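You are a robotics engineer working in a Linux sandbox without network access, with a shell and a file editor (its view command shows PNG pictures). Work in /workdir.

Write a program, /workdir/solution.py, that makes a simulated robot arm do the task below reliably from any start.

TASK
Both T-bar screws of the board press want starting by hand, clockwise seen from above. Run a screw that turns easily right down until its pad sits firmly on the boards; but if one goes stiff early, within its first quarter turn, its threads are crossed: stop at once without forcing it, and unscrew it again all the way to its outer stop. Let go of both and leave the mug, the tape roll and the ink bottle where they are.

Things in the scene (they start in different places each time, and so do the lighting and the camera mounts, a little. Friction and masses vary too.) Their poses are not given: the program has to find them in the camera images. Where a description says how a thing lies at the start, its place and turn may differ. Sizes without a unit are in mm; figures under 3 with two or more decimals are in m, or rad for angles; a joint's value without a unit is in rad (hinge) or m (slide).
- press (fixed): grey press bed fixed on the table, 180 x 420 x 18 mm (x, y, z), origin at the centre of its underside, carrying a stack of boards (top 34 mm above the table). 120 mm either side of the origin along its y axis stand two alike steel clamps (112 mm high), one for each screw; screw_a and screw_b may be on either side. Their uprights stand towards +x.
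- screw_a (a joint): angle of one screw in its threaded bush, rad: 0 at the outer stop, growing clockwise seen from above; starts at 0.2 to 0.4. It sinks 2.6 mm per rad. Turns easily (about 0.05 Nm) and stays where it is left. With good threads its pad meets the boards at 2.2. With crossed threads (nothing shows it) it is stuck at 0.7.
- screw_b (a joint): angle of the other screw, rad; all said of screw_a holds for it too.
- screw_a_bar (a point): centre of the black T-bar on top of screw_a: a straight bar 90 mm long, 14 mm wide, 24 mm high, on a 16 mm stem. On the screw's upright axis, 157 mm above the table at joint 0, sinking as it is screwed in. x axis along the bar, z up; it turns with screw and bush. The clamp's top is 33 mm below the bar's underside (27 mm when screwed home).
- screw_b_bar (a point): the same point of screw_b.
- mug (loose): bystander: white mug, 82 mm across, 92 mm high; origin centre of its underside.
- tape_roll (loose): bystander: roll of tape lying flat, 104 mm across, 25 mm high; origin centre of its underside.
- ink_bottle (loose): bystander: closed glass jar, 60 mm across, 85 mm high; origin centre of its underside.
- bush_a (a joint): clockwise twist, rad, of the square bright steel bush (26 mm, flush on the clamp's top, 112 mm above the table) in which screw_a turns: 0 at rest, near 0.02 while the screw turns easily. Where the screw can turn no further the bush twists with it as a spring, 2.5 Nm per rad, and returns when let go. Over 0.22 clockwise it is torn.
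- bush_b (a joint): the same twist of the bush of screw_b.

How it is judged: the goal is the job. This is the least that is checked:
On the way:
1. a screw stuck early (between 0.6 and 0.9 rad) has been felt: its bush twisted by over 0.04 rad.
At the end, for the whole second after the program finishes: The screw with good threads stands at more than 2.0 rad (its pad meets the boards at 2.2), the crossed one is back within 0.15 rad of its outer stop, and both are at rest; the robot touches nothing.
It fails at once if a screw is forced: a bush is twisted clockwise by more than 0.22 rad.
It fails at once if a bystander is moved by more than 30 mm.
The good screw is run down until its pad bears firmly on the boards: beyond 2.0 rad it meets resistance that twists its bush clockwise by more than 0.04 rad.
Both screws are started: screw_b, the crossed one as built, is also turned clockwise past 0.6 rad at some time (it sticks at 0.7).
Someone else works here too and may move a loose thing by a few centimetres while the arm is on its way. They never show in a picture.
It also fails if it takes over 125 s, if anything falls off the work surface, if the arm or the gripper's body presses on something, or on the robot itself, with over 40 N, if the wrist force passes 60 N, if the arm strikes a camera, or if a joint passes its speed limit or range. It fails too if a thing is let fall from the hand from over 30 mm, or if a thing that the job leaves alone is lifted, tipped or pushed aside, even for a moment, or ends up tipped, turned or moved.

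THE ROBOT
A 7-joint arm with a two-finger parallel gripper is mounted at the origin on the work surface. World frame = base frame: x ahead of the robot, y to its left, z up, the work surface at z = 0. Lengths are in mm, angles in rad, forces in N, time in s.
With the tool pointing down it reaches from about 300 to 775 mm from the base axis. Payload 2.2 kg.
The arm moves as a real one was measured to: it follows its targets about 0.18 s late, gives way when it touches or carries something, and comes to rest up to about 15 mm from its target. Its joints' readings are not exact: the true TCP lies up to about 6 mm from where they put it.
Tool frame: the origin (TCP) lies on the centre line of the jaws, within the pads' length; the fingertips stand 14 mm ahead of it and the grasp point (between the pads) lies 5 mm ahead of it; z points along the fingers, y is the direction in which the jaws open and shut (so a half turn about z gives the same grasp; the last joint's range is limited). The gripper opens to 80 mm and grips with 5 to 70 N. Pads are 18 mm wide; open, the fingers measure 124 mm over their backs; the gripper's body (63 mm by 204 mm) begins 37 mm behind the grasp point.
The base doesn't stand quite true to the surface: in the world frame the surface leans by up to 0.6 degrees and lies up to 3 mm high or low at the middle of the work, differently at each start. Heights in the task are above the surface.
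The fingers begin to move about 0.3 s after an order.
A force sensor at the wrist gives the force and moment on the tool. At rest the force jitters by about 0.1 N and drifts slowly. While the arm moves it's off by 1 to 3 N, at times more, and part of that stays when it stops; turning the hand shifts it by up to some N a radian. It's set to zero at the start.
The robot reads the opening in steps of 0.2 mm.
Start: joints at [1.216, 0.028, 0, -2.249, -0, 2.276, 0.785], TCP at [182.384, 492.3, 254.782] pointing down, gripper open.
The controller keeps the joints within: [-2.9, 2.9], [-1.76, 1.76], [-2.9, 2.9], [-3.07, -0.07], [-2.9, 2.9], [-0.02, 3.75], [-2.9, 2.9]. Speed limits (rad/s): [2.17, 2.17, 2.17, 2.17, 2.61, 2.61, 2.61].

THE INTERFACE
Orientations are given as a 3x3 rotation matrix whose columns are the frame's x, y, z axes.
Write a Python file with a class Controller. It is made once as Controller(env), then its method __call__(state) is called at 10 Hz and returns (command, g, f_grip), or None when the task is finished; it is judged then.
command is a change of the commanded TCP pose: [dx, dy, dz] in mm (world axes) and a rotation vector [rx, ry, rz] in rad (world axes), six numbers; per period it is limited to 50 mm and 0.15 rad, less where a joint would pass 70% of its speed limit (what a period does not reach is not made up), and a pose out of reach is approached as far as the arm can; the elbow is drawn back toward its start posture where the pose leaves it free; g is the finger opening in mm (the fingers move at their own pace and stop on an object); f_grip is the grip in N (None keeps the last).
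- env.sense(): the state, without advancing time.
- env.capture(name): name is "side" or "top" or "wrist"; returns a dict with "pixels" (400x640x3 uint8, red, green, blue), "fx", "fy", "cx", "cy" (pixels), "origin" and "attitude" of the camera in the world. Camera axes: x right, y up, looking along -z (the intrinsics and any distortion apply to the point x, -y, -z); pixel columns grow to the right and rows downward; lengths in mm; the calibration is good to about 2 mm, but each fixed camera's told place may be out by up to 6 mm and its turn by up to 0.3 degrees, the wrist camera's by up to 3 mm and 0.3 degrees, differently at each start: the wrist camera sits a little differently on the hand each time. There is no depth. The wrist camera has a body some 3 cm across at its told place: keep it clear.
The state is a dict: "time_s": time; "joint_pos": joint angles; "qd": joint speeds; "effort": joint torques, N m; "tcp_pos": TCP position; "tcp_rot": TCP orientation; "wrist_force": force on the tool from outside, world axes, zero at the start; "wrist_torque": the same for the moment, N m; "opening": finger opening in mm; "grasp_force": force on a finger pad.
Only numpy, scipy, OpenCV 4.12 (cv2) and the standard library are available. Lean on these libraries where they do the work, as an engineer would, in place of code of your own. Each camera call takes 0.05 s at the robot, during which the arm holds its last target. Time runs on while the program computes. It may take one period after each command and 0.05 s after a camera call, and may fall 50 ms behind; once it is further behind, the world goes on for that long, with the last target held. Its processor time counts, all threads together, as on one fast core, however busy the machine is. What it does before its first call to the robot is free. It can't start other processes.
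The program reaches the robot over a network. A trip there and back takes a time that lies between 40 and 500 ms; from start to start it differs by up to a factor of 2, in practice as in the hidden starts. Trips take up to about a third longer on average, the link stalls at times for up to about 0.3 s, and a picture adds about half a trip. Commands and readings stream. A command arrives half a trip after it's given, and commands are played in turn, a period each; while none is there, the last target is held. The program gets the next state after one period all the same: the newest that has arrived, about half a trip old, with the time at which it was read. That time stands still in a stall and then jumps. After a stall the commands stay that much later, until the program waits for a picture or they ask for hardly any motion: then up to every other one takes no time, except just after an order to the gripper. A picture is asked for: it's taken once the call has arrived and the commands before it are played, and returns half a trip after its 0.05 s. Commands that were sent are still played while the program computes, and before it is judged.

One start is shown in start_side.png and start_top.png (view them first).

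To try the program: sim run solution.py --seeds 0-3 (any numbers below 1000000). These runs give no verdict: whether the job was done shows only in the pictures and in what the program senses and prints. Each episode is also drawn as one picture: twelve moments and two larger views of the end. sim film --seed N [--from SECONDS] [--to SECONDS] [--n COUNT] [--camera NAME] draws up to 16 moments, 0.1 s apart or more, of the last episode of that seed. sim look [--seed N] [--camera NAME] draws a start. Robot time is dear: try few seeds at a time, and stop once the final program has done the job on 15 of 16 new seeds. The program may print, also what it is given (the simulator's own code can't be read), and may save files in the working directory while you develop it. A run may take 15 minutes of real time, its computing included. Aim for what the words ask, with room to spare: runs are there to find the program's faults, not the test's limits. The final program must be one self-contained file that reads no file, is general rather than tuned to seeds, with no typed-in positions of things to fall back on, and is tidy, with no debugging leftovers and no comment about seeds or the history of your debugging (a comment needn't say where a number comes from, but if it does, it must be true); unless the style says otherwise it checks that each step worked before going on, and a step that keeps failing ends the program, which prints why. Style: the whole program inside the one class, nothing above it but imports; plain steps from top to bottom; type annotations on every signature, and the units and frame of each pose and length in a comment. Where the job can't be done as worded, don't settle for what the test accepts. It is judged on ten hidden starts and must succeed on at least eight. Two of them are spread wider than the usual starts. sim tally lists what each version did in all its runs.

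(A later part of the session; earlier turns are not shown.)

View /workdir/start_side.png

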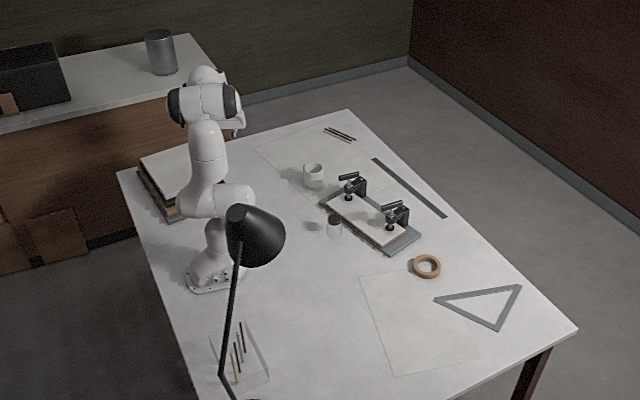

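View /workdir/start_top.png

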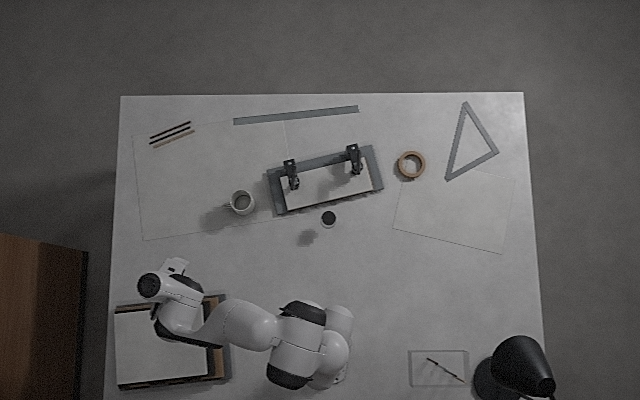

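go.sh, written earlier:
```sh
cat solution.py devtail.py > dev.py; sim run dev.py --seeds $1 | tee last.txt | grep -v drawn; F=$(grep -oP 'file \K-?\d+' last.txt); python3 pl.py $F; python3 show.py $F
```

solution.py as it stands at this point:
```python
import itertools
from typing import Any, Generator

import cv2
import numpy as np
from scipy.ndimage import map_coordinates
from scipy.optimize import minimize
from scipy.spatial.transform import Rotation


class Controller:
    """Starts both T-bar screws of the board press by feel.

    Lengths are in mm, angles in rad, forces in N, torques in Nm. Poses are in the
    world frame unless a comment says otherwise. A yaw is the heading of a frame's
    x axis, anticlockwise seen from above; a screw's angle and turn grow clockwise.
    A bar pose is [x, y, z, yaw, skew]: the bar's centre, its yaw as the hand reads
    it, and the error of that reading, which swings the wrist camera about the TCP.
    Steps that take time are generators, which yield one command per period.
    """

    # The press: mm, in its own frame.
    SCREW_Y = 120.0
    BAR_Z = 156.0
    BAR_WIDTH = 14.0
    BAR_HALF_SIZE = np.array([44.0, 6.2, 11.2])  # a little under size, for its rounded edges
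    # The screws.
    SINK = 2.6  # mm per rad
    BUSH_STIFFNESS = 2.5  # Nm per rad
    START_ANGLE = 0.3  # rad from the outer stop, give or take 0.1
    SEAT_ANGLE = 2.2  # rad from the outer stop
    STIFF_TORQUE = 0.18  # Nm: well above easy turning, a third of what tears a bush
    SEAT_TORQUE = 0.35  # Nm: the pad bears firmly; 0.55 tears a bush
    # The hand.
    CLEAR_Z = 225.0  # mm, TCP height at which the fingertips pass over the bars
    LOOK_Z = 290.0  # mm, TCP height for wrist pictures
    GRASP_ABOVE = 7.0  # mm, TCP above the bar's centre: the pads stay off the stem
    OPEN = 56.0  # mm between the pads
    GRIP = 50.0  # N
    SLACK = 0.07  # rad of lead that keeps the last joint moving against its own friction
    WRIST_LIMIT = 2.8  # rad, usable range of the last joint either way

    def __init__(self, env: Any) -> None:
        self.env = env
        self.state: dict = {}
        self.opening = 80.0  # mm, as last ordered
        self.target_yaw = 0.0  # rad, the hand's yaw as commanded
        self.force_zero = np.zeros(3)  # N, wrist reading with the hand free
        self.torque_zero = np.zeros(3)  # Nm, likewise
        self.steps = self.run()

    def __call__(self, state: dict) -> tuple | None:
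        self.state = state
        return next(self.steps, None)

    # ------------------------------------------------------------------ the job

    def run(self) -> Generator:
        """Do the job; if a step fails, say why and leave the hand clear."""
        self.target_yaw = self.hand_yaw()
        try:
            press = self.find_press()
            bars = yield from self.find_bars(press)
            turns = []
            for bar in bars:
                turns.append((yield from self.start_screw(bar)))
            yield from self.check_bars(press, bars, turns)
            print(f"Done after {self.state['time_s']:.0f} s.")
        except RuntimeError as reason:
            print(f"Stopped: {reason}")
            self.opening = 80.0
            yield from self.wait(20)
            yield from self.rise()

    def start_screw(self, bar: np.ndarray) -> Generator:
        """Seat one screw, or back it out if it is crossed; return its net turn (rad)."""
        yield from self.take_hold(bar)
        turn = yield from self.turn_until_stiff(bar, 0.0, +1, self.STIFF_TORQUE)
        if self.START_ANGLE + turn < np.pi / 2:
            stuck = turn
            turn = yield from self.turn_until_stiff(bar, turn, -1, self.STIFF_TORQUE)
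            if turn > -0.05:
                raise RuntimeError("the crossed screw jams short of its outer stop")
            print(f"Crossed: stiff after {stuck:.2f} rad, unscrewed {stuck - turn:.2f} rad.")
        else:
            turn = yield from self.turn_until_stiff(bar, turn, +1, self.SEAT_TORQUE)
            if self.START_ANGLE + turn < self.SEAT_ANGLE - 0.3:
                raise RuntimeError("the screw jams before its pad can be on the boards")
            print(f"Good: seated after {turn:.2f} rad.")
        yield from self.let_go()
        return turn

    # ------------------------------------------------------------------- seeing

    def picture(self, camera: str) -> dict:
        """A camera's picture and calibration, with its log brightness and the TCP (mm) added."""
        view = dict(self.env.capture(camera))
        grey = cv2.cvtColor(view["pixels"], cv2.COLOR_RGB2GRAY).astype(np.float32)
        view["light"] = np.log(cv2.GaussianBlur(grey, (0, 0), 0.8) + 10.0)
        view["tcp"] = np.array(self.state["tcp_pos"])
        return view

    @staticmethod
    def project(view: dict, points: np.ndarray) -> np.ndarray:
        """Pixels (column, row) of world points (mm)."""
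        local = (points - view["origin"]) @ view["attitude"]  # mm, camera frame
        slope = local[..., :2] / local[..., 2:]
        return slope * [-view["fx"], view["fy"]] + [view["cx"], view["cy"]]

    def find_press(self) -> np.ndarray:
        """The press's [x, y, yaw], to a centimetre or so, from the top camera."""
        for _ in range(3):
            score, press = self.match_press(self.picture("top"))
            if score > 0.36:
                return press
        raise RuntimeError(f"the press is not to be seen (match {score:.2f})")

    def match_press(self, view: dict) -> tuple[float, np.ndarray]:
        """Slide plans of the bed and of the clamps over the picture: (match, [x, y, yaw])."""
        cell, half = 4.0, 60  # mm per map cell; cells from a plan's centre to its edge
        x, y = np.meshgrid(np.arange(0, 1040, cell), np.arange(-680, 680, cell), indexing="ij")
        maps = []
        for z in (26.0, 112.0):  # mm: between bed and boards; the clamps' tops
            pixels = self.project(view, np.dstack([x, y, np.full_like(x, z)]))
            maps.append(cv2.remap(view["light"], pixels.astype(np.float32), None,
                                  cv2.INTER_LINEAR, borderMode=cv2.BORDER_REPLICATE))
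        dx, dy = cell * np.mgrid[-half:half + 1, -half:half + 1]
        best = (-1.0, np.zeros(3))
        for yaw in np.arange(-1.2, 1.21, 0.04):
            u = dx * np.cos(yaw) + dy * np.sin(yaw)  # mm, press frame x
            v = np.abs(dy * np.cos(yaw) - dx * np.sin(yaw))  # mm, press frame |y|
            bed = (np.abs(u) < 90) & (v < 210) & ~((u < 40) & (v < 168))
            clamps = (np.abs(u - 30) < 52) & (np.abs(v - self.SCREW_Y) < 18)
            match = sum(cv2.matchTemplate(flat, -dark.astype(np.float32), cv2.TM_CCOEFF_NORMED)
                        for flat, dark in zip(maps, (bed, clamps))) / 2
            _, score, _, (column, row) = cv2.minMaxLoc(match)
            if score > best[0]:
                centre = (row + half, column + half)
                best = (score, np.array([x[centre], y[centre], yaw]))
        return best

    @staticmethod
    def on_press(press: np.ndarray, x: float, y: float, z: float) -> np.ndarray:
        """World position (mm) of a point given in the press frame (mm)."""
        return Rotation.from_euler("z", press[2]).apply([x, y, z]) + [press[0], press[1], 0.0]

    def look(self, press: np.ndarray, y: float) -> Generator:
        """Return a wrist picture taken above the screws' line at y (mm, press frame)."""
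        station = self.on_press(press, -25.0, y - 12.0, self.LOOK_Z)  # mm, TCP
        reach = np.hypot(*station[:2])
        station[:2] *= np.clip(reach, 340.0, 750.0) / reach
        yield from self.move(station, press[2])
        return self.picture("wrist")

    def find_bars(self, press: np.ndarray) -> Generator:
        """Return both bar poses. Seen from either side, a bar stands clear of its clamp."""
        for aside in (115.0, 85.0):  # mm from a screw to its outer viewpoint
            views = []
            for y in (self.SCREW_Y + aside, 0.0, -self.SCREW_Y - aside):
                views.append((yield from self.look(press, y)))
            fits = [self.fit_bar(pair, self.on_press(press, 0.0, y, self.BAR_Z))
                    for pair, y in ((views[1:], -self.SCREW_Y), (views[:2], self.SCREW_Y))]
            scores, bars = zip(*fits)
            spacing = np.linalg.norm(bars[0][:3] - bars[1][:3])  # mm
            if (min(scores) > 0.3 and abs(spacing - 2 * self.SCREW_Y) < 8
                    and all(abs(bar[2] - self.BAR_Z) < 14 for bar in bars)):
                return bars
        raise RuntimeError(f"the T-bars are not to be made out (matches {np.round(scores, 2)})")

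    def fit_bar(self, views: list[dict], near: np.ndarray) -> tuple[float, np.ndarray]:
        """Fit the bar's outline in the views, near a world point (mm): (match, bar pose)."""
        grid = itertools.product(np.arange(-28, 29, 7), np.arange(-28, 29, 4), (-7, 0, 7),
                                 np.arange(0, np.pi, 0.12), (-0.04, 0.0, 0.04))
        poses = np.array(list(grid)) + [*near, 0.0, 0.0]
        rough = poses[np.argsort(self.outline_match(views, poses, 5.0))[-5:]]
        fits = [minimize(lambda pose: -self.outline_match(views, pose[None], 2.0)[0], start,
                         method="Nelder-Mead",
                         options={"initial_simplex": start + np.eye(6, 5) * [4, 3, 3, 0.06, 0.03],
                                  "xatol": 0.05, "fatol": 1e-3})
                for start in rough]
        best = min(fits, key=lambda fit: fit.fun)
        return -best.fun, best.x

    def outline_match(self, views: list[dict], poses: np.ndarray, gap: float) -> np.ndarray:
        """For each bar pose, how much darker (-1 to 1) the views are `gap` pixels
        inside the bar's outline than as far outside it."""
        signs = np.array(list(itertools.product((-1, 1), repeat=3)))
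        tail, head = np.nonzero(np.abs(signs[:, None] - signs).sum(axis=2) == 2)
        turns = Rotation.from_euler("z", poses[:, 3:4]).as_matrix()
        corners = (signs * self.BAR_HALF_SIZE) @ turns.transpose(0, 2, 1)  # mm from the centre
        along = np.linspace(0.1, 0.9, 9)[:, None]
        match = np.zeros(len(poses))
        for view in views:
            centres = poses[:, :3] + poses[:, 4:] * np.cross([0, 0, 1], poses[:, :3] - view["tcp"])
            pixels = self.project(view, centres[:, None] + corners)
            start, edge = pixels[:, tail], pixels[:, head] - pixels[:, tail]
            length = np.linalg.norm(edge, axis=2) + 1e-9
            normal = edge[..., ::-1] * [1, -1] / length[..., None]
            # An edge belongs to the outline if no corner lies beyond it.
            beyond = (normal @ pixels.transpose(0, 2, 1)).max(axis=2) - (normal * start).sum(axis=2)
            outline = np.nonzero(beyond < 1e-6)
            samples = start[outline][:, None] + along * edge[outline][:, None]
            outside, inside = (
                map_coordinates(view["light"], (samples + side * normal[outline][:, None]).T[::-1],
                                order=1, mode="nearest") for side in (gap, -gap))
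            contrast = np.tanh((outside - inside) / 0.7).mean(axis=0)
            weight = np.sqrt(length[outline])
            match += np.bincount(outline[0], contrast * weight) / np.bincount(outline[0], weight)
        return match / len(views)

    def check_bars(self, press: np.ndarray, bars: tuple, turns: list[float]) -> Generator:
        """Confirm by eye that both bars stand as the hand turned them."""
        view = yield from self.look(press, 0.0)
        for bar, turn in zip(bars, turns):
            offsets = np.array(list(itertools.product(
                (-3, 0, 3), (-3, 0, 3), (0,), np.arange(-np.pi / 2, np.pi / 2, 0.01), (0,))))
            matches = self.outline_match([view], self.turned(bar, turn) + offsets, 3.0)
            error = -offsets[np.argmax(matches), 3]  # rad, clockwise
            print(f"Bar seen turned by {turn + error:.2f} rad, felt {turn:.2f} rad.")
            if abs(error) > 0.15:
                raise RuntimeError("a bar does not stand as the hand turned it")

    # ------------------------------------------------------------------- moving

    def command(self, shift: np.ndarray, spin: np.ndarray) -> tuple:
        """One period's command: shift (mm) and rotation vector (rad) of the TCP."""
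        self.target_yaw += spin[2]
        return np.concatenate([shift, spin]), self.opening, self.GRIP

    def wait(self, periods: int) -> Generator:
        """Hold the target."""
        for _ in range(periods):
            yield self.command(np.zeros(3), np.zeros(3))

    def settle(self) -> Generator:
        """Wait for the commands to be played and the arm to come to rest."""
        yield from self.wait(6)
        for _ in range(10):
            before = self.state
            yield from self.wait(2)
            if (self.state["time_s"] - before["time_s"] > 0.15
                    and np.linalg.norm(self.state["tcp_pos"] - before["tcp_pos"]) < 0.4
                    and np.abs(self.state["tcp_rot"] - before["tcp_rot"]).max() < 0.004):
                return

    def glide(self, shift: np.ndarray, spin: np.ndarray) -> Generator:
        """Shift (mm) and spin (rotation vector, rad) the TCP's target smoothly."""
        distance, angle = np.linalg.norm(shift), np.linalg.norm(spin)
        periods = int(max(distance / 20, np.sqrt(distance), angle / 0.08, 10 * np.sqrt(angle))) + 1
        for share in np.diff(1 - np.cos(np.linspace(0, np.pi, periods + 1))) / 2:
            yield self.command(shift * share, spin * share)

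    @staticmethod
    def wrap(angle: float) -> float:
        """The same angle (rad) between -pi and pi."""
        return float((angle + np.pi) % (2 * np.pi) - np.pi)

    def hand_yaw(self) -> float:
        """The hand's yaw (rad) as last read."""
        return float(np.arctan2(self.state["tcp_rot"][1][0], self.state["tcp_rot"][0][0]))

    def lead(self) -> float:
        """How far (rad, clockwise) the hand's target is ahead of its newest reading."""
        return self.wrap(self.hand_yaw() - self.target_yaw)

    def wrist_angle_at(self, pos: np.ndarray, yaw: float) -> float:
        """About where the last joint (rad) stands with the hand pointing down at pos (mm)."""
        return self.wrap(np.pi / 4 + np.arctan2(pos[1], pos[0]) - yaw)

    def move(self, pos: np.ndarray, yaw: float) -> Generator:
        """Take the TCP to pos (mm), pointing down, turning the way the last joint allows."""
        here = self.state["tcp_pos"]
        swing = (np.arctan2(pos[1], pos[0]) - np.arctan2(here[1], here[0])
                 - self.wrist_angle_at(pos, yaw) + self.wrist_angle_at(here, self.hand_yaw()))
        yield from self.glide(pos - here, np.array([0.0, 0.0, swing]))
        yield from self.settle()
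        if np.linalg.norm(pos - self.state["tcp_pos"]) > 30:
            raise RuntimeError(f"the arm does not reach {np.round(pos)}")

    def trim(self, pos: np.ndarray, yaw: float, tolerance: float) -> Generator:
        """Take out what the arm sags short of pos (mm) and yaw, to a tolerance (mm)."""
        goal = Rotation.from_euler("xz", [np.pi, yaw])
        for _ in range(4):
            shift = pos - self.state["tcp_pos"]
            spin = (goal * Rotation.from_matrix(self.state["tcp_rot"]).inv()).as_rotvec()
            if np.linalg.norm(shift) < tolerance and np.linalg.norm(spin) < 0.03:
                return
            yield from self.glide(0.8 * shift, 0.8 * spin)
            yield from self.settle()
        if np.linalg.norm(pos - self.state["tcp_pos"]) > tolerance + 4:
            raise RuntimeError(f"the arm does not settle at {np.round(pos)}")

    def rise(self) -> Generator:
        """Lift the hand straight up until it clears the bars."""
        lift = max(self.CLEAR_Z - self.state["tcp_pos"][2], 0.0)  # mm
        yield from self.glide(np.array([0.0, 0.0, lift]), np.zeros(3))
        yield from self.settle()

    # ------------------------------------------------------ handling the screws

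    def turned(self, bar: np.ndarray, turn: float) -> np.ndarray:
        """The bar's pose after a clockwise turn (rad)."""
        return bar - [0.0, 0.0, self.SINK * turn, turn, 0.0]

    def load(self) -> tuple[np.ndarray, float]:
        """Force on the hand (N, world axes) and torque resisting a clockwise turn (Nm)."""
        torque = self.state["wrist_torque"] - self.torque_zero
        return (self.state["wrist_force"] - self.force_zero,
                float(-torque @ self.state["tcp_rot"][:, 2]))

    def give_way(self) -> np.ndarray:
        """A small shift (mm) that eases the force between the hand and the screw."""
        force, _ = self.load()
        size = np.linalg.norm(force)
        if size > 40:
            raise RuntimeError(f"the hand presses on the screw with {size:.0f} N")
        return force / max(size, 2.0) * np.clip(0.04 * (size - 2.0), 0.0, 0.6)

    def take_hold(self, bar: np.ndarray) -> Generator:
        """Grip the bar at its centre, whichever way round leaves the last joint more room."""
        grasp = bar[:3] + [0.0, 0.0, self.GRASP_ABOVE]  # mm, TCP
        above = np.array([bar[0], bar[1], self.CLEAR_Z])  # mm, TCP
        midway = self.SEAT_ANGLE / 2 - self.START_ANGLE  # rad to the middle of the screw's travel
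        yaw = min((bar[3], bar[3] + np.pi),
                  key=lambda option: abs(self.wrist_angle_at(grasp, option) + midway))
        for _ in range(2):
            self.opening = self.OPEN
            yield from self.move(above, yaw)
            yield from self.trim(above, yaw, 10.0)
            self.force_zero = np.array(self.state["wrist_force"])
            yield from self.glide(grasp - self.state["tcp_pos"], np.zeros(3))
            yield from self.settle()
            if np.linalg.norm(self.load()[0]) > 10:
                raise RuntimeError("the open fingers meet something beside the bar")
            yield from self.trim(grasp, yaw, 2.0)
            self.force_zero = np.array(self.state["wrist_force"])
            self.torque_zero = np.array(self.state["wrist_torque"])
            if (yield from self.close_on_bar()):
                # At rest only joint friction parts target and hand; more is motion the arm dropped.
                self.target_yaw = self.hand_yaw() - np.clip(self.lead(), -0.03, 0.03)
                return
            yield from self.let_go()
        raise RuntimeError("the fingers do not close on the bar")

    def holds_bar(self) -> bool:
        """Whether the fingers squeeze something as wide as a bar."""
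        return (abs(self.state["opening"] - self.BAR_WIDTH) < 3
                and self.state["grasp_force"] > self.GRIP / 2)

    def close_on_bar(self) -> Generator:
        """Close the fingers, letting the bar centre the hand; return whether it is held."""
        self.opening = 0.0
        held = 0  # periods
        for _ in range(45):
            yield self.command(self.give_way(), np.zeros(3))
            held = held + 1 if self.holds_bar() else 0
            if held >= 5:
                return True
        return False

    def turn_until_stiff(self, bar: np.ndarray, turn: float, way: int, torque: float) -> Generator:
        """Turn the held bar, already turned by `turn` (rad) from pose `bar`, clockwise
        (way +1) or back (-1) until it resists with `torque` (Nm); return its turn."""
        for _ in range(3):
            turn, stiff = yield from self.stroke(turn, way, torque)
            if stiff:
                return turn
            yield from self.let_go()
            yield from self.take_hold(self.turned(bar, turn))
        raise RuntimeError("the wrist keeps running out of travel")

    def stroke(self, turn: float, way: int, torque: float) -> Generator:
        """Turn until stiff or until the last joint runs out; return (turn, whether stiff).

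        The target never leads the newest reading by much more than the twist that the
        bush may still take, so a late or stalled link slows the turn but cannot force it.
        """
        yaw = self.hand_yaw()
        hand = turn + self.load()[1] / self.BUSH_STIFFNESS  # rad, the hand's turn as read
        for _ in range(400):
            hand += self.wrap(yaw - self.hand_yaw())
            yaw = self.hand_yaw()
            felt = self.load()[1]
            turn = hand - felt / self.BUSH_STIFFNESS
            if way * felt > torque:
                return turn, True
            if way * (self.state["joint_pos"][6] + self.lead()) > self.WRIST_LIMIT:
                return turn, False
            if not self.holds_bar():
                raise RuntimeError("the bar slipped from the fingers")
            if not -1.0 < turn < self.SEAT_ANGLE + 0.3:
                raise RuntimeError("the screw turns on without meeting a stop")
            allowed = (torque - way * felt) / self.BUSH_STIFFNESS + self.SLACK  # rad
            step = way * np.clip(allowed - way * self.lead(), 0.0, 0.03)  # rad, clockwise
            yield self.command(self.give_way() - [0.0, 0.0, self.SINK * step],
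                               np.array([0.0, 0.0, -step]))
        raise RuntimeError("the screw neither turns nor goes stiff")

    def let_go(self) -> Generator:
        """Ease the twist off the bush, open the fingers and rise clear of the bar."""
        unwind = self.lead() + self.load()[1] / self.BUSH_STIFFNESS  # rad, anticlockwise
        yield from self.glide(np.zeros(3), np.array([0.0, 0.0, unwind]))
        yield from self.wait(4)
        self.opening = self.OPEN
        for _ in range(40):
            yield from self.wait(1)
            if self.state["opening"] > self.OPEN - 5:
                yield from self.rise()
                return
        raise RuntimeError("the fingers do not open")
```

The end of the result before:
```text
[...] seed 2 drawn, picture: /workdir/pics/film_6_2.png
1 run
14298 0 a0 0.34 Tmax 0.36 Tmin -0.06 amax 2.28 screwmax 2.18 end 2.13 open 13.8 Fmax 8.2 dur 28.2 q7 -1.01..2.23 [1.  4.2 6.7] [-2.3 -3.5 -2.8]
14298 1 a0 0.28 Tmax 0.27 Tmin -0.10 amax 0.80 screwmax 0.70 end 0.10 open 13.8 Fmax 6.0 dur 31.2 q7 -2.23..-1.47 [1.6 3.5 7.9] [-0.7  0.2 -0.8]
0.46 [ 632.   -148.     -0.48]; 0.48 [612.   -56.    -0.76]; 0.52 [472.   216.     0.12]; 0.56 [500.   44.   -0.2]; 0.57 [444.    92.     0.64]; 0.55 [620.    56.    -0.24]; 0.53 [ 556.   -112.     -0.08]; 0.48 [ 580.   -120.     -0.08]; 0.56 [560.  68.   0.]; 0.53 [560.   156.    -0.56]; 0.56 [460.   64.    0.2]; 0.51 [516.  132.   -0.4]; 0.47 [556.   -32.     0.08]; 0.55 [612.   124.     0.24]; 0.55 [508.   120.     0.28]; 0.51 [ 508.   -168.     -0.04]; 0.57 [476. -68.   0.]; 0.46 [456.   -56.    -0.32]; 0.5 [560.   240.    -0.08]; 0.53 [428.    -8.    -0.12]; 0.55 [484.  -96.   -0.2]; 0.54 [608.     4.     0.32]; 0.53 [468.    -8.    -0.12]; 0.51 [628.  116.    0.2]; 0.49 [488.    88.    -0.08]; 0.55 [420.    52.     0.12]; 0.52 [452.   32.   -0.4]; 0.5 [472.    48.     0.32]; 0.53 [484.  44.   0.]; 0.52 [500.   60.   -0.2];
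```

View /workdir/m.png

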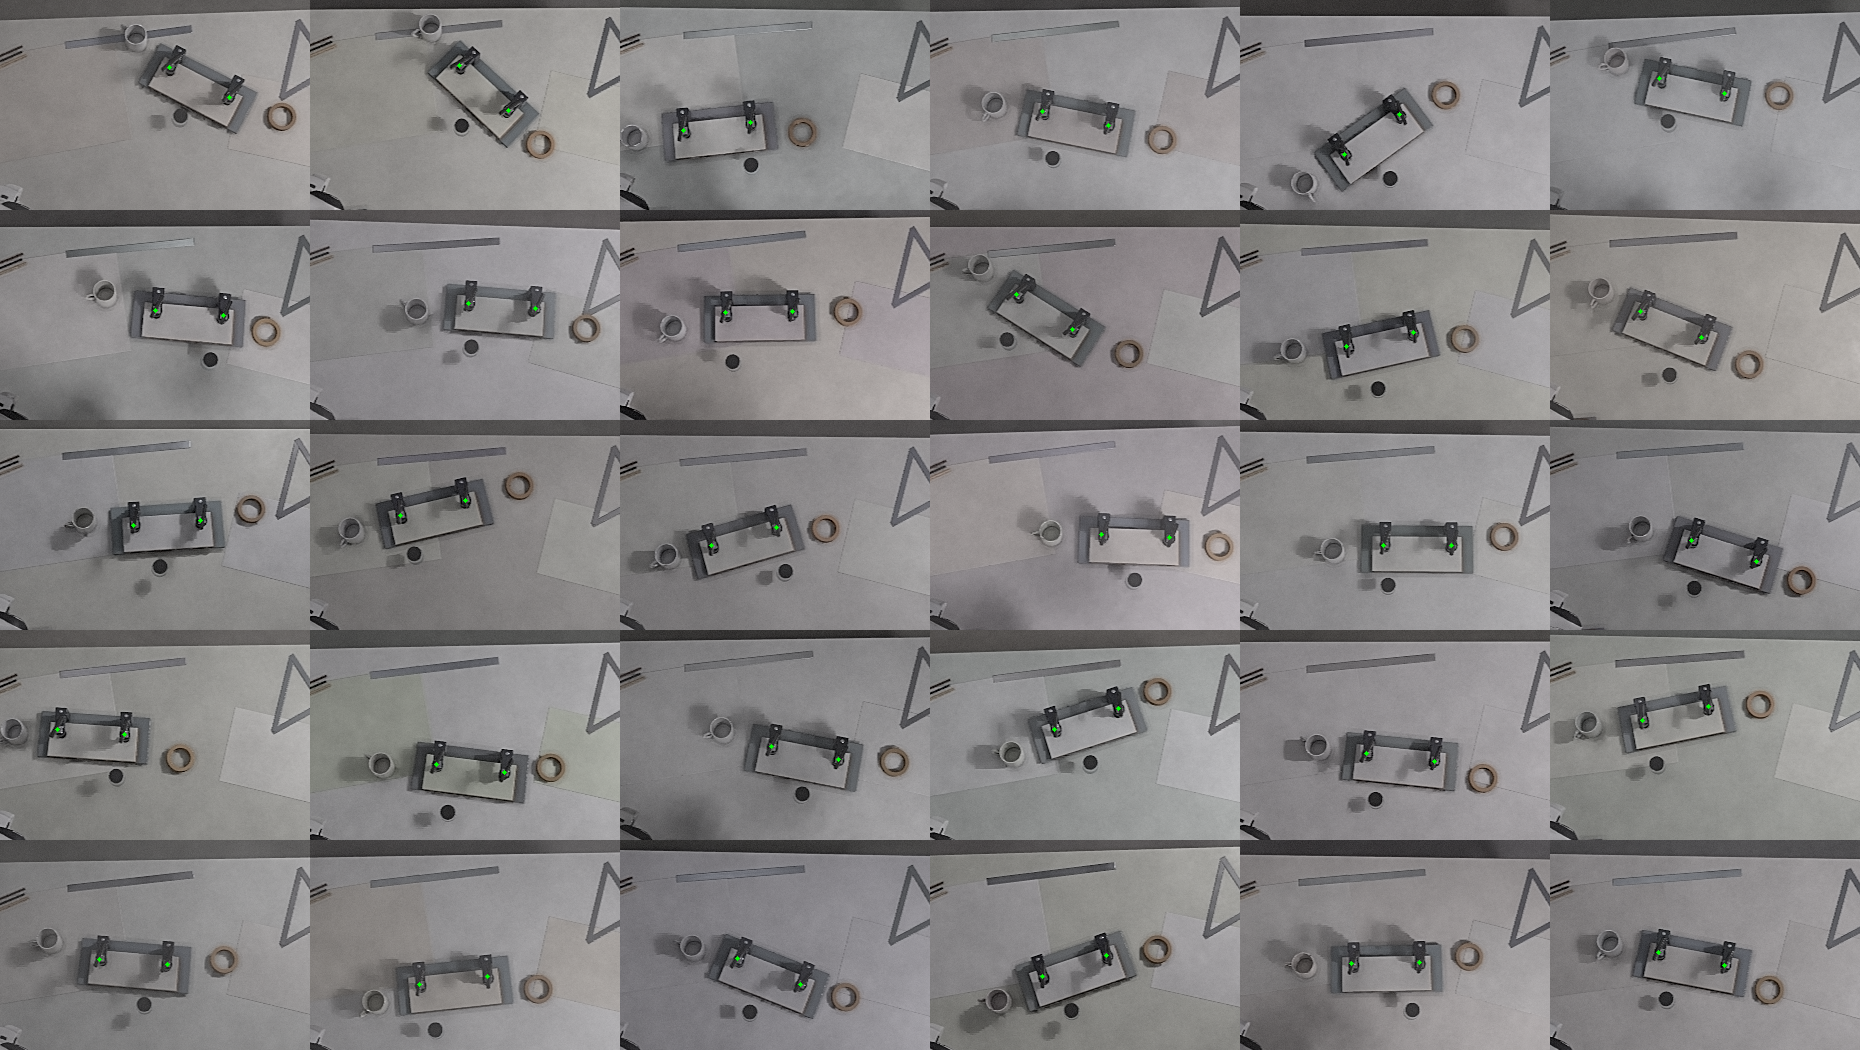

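```bash
cd /workdir; python3 - <<'E'
s=open('solution.py').read()
def rep(a,b):
    global s
    assert s.count(a)==1,a
    s=s.replace(a,b)
rep('''self.take_hold(self.turned(bar, turn))''','''self.take_hold(self.turned(bar, turn), way)''')
rep('''self.take_hold(bar)''','''self.take_hold(bar, +1)''')
rep('''bar: np.ndarray) -> Generator:
        """Grip the bar at its centre, whichever way round leaves the last joint more room."""
''','''bar: np.ndarray, way: int) -> Generator:
        """Grip the bar at its centre, with the hand facing so that the last joint has
        more room to turn it clockwise (way +1) or back (-1)."""
''')
rep('''self.wrist_angle_at(grasp, option) + midway))''','''self.wrist_angle_at(grasp, option) + way * midway))''')
rep('''        for _ in range(3):
            turn, stiff = yield from self.stroke(turn, way, torque)
            if stiff:
                return turn
            yield from self.let_go()
            yield from self.take_hold(self.turned(bar, turn), way)
        raise RuntimeError("the wrist keeps running out of travel")
''','''        turn, stiff = yield from self.stroke(turn, way, torque)
        if not stiff:
            yield from self.let_go()
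            yield from self.take_hold(self.turned(bar, turn), way)
            turn, stiff = yield from self.stroke(turn, way, torque)
        if not stiff:
            raise RuntimeError("the wrist runs out of travel even after a fresh grip")
        return turn
''')
open('solution.py','w').write(s)
E
cat solution.py devtail.py > dev2.py; echo "Controller.WRIST_LIMIT=2.25" >> dev2.py; sim run dev2.py --seeds 2; python3 pl.py 14298; bash go.sh 10,11,14,28
```

View /workdir/m.png

```text
seed 2: ran (89.34 s, 2.38 s of it while the program computed)
  peaks (forces smoothed over 0.04 s; joint_speed as a share of its limit): {'wrist_N': 8.17, 'joint_speed': 0.48}
  printed:
    press 0.56 [ 436.   -116.     -0.12]
    bar 0.58 [ 417.15 -248.04  153.37    2.71    0.04] [ -4.5 -12.9  -2.6]
    bar 0.53 [448.98  -9.08 153.57   2.77   0.04] [ -1.4 -12.2  -2.4]
    Good: seated after 1.78 rad.
    Crossed: stiff after 0.42 rad, unscrewed 0.69 rad.
    Bar seen turned by 1.79 rad, felt 1.78 rad.
    Bar seen turned by -0.30 rad, felt -0.27 rad.
    Done after 88 s.
    file 14298
seed 2 drawn, picture: /workdir/pics/film_7_2.png
1 run
14298 0 a0 0.34 Tmax 0.36 Tmin -0.06 amax 2.28 screwmax 2.18 end 2.13 open 13.8 Fmax 8.2 dur 28.2 q7 -1.01..2.23 [1.  4.2 6.7] [-2.3 -3.5 -2.8]
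14298 1 a0 0.28 Tmax 0.27 Tmin -0.26 amax 0.80 screwmax 0.70 end -0.01 open 13.8 Fmax 6.1 dur 24.6 q7 -2.22..1.00 [1.6 3.5 7.9] [-0.4  0.5  0.9]
seed 10: ran (72.48 s, 1.93 s of it while the program computed)
  peaks (forces smoothed over 0.04 s; joint_speed as a share of its limit): {'wrist_N': 4.75, 'joint_speed': 0.45}
  printed:
    press 0.47 [ 636.   -152.     -0.52]
    bar 0.58 [ 583.57 -268.7   155.46    2.29    0.05] [  7.2 -12.6  -0.5]
    bar 0.56 [706.29 -61.65 155.96   2.28   0.04] [ 10.7 -13.8  -0. ]
    Good: seated after 1.81 rad.
    Crossed: stiff after 0.34 rad, unscrewed 0.71 rad.
    Bar seen turned by 1.84 rad, felt 1.81 rad.
    Bar seen turned by -0.38 rad, felt -0.37 rad.
    Done after 70 s.
    file 15844
seed 11: ran (76.94 s, 2.17 s of it while the program computed)
  peaks (forces smoothed over 0.04 s; joint_speed as a share of its limit): {'wrist_N': 8.11, 'joint_speed': 0.44}
  printed:
    press 0.48 [592.  -64.   -0.8]
    bar 0.58 [ 517.64 -161.15  153.6     2.18    0.05] [ 11.7 -13.5  -2.4]
    bar 0.58 [687.41   9.45 155.49   2.14   0.03] [  9.3 -10.2  -0.5]
    Crossed: stiff after 0.48 rad, unscrewed 0.71 rad.
    Good: seated after 1.90 rad.
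    Bar seen turned by -0.22 rad, felt -0.24 rad.
    Bar seen turned by 1.90 rad, felt 1.90 rad.
    Done after 75 s.
    file 15223
seed 14: ran (67.37 s, 2.21 s of it while the program computed)
  peaks (forces smoothed over 0.04 s; joint_speed as a share of its limit): {'wrist_N': 8.26, 'joint_speed': 0.4}
  printed:
    press 0.57 [464.    88.     0.64]
    bar 0.55 [534.33 -23.99 157.6    0.37   0.05] [ -1.3 -15.7   1.6]
    bar 0.49 [395.44 171.62 155.04   0.31   0.04] [  3.1 -12.6  -1. ]
    Crossed: stiff after 0.42 rad, unscrewed 0.71 rad.
    Good: seated after 1.81 rad.
    Bar seen turned by -0.30 rad, felt -0.29 rad.
    Bar seen turned by 1.82 rad, felt 1.81 rad.
    Done after 65 s.
    file 16875
seed 28: ran (72.73 s, 2.23 s of it while the program computed)
  peaks (forces smoothed over 0.04 s; joint_speed as a share of its limit): {'wrist_N': 7.37, 'joint_speed': 0.46}
  printed:
    press 0.5 [572.   220.    -0.08]
    bar 0.52 [576.28  85.87 158.57   2.87   0.02] [ 13.9 -14.5   2.6]
    bar 0.55 [595.69 325.78 159.52   2.69   0.03] [ 14.1 -13.8   3.5]
    Good: seated after 1.91 rad.
    Crossed: stiff after 0.29 rad, unscrewed 0.67 rad.
    Bar seen turned by 1.93 rad, felt 1.91 rad.
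    Bar seen turned by -0.40 rad, felt -0.38 rad.
    Done after 71 s.
    file 12773
4 run
15844 0 a0 0.36 Tmax 0.39 Tmin -0.01 amax 2.34 screwmax 2.24 end 2.19 open 13.8 Fmax 4.6 dur 16.1 q7 -1.92..0.04 [1.1 0.4 6.8] [-0.   0.8 -4.1]
15844 1 a0 0.36 Tmax 0.27 Tmin -0.27 amax 0.80 screwmax 0.70 end -0.04 open 13.8 Fmax 4.2 dur 11.2 q7 -2.06..-1.15 [-0.5  1.3  6.7] [ 0.4 -0.2  1. ]
15223 0 a0 0.23 Tmax 0.26 Tmin -0.28 amax 0.81 screwmax 0.71 end -0.02 open 13.8 Fmax 6.6 dur 12.3 q7 -2.05..-1.12 [2.7 1.9 6.7] [ 0.1 -0.4  0.5]
15223 1 a0 0.25 Tmax 0.37 Tmin -0.01 amax 2.31 screwmax 2.21 end 2.16 open 13.8 Fmax 5.2 dur 20.9 q7 -1.34..0.71 [3.3 0.4 6.1] [-4.7  2.2 -4.4]
16875 0 a0 0.29 Tmax 0.28 Tmin -0.26 amax 0.80 screwmax 0.70 end -0.04 open 13.8 Fmax 8.0 dur 10.5 q7 -0.03..0.89 [-0.2  2.9  6.9] [-0.2 -0.1  0.8]
16875 1 a0 0.35 Tmax 0.38 Tmin -0.02 amax 2.32 screwmax 2.21 end 2.17 open 13.8 Fmax 7.0 dur 14.7 q7 -2.27..-0.28 [-1.2  3.4  7.1] [-0.1 -0.5 -4.4]
12773 0 a0 0.21 Tmax 0.36 Tmin -0.04 amax 2.28 screwmax 2.20 end 2.16 open 13.8 Fmax 5.0 dur 17.7 q7 -1.93..0.14 [0.7 0.7 6.7] [-10.4  -3.   -4.6]
12773 1 a0 0.40 Tmax 0.26 Tmin -0.27 amax 0.79 screwmax 0.69 end -0.01 open 13.8 Fmax 7.3 dur 10.8 q7 -1.89..-1.03 [0.8 0.6 6.2] [0.2 1.3 1.5]
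```

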